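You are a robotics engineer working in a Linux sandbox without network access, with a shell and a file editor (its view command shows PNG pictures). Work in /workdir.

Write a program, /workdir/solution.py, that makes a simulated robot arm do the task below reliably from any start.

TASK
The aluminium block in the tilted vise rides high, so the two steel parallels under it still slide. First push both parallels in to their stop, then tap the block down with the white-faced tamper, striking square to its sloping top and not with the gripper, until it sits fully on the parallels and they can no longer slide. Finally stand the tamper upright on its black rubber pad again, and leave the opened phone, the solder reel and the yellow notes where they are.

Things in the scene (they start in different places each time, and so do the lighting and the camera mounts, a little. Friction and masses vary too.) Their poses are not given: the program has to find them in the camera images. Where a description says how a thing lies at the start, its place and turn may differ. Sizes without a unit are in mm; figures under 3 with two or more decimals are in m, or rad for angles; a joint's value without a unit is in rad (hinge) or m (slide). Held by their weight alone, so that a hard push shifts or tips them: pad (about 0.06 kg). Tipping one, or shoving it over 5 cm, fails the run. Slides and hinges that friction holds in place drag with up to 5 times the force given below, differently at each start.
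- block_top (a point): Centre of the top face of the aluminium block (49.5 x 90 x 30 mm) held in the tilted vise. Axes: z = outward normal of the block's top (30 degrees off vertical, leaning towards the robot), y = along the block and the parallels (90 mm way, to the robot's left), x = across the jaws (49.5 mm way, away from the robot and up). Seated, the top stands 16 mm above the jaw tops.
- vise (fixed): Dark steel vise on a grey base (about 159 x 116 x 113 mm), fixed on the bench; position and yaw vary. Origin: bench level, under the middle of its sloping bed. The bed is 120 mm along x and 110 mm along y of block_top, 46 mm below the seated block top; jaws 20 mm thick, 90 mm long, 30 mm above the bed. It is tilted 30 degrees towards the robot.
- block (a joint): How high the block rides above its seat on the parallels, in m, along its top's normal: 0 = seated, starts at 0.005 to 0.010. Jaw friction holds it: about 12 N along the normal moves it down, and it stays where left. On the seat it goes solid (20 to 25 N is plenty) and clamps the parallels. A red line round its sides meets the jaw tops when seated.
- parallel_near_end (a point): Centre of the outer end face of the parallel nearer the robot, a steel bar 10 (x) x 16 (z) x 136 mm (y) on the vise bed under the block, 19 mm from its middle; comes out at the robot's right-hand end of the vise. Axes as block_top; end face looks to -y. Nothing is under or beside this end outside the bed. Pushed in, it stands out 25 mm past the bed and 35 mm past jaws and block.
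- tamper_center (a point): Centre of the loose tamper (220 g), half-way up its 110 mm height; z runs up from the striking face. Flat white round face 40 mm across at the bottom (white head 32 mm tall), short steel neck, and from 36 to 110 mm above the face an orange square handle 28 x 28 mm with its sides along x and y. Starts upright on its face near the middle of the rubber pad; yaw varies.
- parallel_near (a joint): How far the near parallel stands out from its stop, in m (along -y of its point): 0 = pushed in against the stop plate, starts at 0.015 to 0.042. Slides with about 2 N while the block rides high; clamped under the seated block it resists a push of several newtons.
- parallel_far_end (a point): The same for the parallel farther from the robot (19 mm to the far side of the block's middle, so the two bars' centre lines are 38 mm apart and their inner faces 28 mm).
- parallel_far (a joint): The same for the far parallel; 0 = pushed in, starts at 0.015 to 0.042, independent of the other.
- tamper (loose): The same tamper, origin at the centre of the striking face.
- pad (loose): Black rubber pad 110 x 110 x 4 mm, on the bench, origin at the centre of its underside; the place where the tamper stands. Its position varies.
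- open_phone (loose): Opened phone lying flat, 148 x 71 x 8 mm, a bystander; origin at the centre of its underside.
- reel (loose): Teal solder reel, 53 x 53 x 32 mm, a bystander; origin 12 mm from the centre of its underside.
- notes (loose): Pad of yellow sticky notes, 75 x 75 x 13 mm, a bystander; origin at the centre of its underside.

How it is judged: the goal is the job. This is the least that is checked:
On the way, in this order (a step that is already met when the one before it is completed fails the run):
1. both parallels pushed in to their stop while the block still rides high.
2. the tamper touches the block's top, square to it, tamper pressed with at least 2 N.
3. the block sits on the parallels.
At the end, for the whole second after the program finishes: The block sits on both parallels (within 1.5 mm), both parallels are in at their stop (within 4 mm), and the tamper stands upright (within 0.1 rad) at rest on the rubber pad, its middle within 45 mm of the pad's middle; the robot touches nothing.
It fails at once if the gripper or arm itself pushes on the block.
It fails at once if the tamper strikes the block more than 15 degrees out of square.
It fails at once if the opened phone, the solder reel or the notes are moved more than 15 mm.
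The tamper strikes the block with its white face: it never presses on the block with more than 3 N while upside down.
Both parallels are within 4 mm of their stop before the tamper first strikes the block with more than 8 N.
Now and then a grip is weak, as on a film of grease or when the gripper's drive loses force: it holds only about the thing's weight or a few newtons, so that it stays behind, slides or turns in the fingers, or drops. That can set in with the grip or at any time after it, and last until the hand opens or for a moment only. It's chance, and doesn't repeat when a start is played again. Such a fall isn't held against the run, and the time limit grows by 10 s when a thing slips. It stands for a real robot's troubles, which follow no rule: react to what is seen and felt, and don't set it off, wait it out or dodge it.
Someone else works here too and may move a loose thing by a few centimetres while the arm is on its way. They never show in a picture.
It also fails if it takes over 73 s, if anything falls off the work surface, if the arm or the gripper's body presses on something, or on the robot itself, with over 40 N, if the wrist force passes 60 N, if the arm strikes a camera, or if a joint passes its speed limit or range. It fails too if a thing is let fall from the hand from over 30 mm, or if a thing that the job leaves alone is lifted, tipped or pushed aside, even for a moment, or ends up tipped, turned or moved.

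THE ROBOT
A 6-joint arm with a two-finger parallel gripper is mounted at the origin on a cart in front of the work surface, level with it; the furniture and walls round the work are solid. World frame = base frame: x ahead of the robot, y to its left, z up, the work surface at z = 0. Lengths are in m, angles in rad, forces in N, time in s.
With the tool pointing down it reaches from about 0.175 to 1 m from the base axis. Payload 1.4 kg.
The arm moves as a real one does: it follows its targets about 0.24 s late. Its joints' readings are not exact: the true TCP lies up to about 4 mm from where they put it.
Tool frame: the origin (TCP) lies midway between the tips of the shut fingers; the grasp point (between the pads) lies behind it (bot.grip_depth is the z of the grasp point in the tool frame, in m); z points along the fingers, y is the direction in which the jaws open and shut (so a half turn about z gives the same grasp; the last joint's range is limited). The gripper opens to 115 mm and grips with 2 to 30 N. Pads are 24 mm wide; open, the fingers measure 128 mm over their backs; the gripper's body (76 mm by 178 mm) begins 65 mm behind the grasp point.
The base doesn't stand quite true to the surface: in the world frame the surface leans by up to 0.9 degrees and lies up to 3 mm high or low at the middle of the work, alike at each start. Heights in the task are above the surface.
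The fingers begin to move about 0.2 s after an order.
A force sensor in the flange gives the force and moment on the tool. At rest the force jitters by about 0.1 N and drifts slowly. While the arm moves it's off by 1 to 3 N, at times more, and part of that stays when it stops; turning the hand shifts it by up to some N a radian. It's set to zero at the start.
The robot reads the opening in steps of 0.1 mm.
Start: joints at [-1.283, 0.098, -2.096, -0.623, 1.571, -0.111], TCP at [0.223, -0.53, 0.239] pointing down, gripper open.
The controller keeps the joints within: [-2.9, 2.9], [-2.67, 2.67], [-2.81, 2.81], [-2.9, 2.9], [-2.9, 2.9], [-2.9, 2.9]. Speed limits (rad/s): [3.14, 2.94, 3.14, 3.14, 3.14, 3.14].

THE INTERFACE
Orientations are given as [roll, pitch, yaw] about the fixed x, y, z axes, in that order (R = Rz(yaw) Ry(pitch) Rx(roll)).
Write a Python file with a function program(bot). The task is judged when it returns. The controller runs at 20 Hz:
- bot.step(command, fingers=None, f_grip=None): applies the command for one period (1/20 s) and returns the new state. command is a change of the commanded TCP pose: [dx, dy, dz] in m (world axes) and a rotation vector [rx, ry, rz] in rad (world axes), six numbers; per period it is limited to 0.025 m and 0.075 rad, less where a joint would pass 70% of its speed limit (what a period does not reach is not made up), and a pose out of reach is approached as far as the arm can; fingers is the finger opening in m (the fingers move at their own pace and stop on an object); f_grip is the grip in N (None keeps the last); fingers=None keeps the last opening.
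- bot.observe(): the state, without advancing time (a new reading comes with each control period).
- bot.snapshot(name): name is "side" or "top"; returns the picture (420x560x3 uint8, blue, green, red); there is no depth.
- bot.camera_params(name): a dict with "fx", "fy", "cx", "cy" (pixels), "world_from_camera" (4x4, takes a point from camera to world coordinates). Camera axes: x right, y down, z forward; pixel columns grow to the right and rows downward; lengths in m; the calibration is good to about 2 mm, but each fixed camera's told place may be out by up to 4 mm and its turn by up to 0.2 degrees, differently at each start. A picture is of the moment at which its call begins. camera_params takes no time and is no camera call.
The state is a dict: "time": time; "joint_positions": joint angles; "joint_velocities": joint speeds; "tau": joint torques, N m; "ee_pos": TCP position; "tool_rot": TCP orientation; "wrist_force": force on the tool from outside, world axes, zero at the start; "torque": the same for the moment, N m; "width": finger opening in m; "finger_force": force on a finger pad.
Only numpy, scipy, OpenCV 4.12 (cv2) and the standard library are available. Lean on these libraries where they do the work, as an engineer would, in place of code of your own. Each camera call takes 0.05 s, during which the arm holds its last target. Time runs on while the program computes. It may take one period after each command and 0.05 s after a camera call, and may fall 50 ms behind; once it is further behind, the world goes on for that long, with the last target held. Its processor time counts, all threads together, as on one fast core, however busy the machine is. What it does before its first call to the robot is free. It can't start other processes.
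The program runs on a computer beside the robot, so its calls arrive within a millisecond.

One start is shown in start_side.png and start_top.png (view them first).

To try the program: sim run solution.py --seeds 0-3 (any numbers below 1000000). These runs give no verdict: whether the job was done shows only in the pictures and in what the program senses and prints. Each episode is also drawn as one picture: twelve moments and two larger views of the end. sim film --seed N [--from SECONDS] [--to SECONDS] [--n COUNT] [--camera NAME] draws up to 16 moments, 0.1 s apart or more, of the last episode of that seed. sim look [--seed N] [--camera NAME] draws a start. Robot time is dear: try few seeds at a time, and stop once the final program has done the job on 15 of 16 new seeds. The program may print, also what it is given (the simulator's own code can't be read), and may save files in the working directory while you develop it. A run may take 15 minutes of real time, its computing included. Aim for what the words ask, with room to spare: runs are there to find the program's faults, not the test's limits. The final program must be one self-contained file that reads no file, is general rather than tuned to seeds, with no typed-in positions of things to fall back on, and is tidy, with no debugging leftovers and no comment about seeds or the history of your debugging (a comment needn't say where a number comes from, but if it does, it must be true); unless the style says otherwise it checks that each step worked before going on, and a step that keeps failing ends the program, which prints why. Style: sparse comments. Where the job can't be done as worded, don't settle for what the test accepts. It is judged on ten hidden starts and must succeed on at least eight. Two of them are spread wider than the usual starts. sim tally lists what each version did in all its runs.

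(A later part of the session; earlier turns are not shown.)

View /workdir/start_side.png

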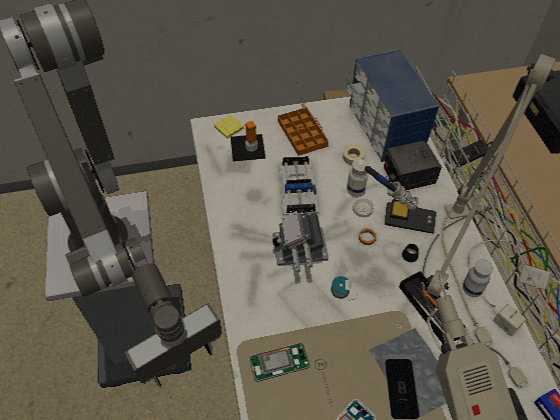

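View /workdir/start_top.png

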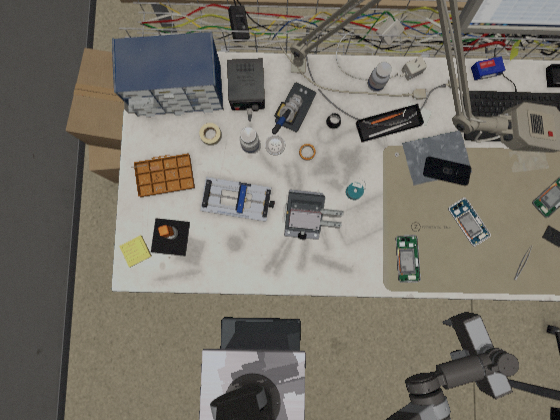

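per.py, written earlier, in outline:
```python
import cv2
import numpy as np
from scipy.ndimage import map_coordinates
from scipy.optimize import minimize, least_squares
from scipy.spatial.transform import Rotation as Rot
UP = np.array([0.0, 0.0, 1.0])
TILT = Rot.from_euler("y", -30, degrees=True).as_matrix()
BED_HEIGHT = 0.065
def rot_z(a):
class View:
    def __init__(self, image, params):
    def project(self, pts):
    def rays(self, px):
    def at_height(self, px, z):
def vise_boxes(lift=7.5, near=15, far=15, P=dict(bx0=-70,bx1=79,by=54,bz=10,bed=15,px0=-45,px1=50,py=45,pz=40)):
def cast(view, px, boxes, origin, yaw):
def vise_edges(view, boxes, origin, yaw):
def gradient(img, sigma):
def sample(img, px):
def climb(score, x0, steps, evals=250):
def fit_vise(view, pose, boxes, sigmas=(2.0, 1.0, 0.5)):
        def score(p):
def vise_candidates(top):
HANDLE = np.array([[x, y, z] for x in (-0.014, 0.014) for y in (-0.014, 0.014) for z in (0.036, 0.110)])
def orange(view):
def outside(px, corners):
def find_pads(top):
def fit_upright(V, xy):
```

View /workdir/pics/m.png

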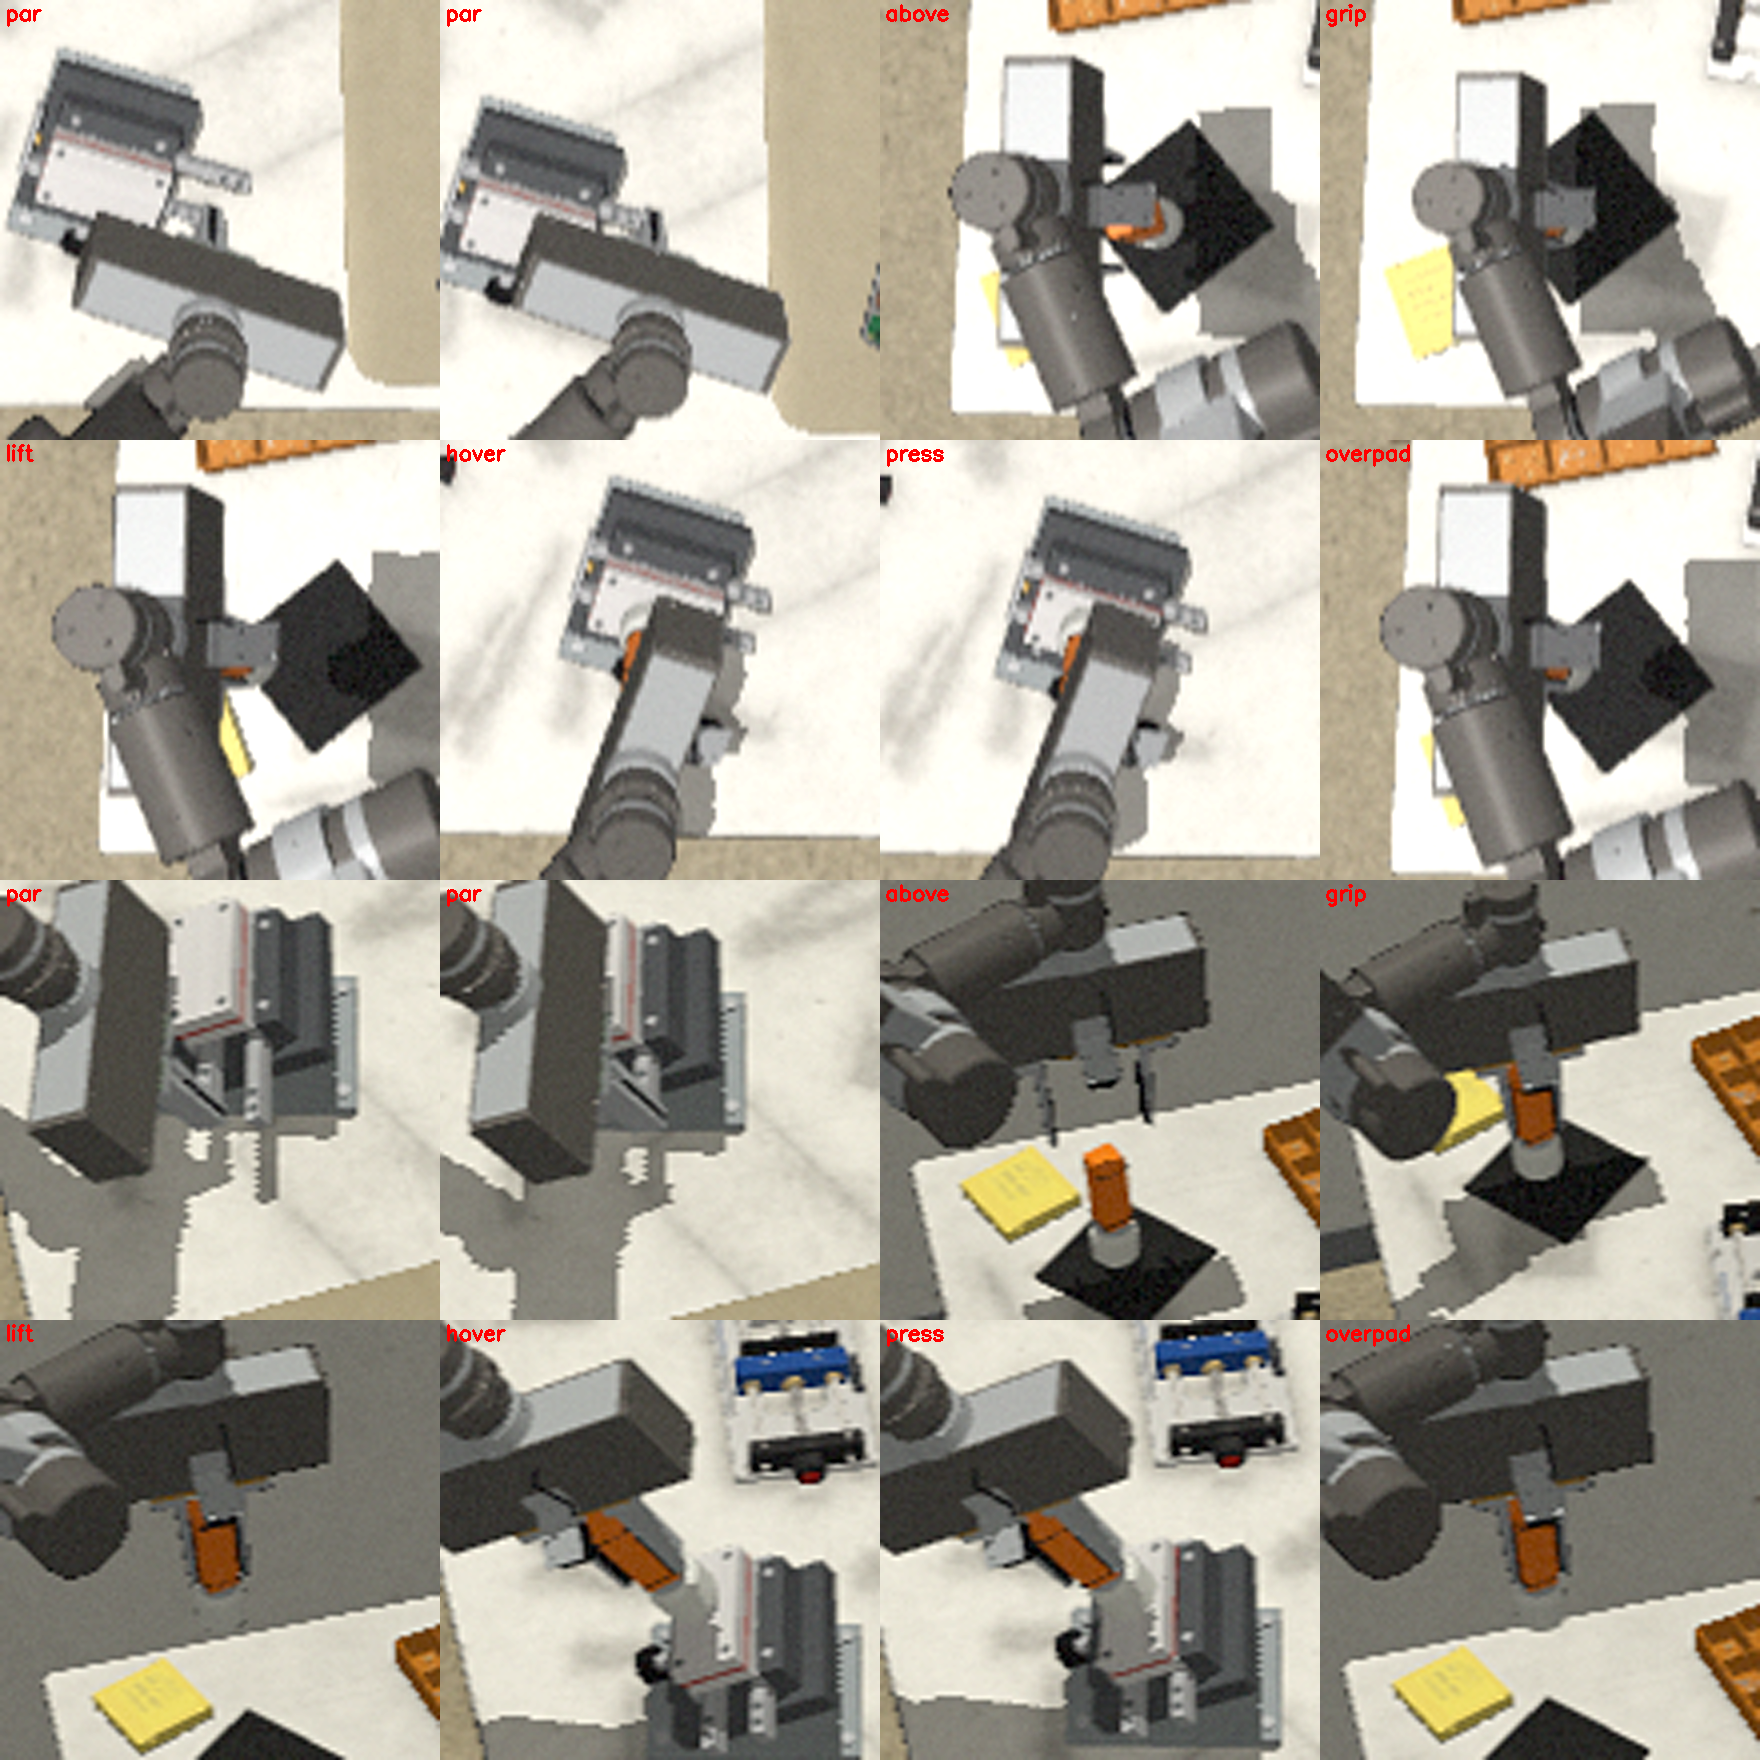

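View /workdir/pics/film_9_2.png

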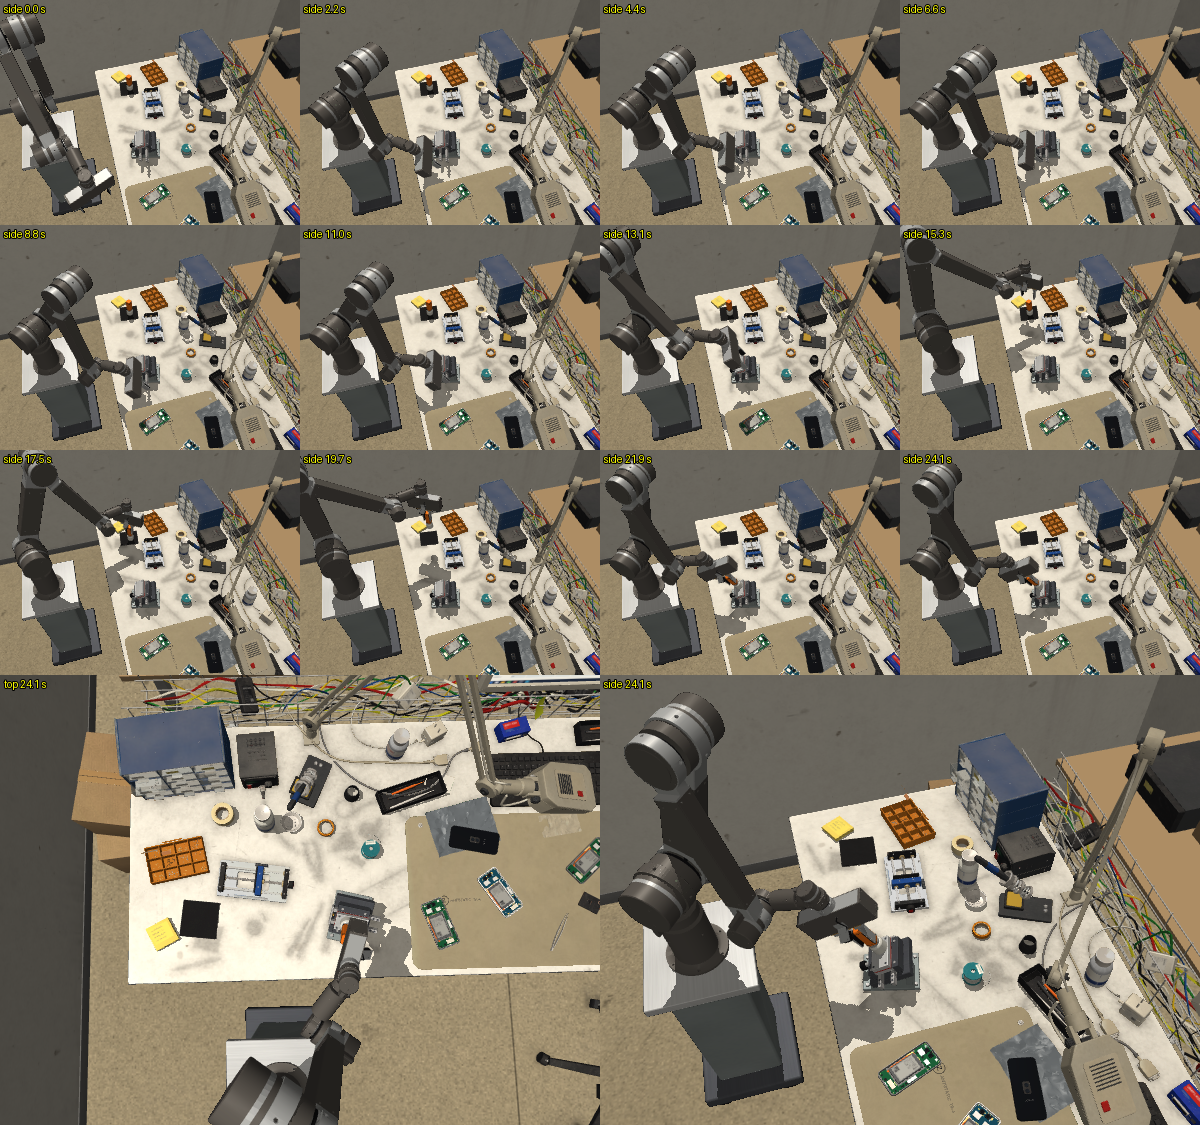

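```bash
cd /workdir; cat > kin.py <<'E'
from per import *
import pickle,itertools
np.set_printoptions(precision=4,suppress=True,linewidth=200)
S=[s for k in(510,542,499) for _,_,s in pickle.load(open(f'data/e_{k}.pkl','rb'))[0][::3]]
Q=np.array([s['joint_positions'] for s in S]);P=np.array([s['ee_pos'] for s in S]);R=Rot.from_euler('xyz',[s['tool_rot'] for s in S])
print(Q.min(0),Q.max(0))
ph=-Q[:,1]+Q[:,2]-Q[:,3]+np.pi/2
for a,b in itertools.product((1,-1),repeat=2):
    M=Rot.from_euler('ZYX',np.c_[Q[:,0],a*ph,b*(Q[:,4]-np.pi/2)])*Rot.from_euler('z',-Q[:,5])*Rot.from_euler('x',np.pi)
    print(a,b,(M*R.inv()).magnitude().max())
L=Rot.from_euler('z',-Q[:,0]); p=L.apply(P); z=L.apply(R.as_matrix()[:,:,2])
print(np.linalg.lstsq(np.c_[z[:,1],np.ones(len(p))],p[:,1])[:2])
A=np.c_[np.ones(len(p)),np.exp(-1j*Q[:,1]),np.exp(1j*(-Q[:,1]+Q[:,2])),np.exp(1j*ph),z[:,0]+1j*z[:,2]]
print(np.linalg.lstsq(A,p[:,0]+1j*p[:,2])[:2])
# hand overlay
log,pics,o,B=pickle.load(open('data/e_510.pkl','rb'))
def box(lo,hi): return np.array(list(itertools.product(*zip(lo,hi))))/1e3
r=[]
for c in(0,1):
  for tag,vs,s in pics:
    if tag not in('above','hover','after'):continue
    v=View(*vs[c]); u=np.round(v.project(s['ee_pos']+[0,0,.04])).astype(int)-40
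    im=cv2.convertScaleAbs(cv2.resize(v.image[u[1]:u[1]+80,u[0]:u[0]+80],None,fx=7,fy=7,interpolation=cv2.INTER_CUBIC),alpha=1.6)
    T=Rot.from_euler('xyz',s['tool_rot']);w=s['width']*500
    for b in(box((-38,-89,-150),(38,89,-76)),box((-85,-15,-90),(-38,15,-50)),box((-12,w,-76),(12,w+7,0)),box((-12,-w-7,-76),(12,-w,0))):
        cv2.polylines(im,[cv2.convexHull(((v.project(T.apply(b)+s['ee_pos'])-u+.5)*7).astype(np.int32))],True,(0,255,0))
    r.append(im)
cv2.imwrite('pics/m.png',np.vstack([np.hstack(r[:3]),np.hstack(r[3:])]))
E
python3 kin.py
```

View /workdir/pics/m.png

```text
[-1.2834 -0.1401 -2.6446 -2.0445  1.5176 -2.4223] [ 0.4421  0.7144 -2.0915 -0.6224  2.0242 -0.1114]
1 1 1.0481094812395908
1 -1 1.08066372168882
-1 1 8.491573300505515e-16
-1 -1 0.9067609342340398
(array([0.2119, 0.0639]), array([0.]))
(array([-0.    +0.277j , -0.    +0.4344j, -0.    +0.4439j,  0.1684+0.j    ,  0.2119+0.j    ]), array([0.]))
```

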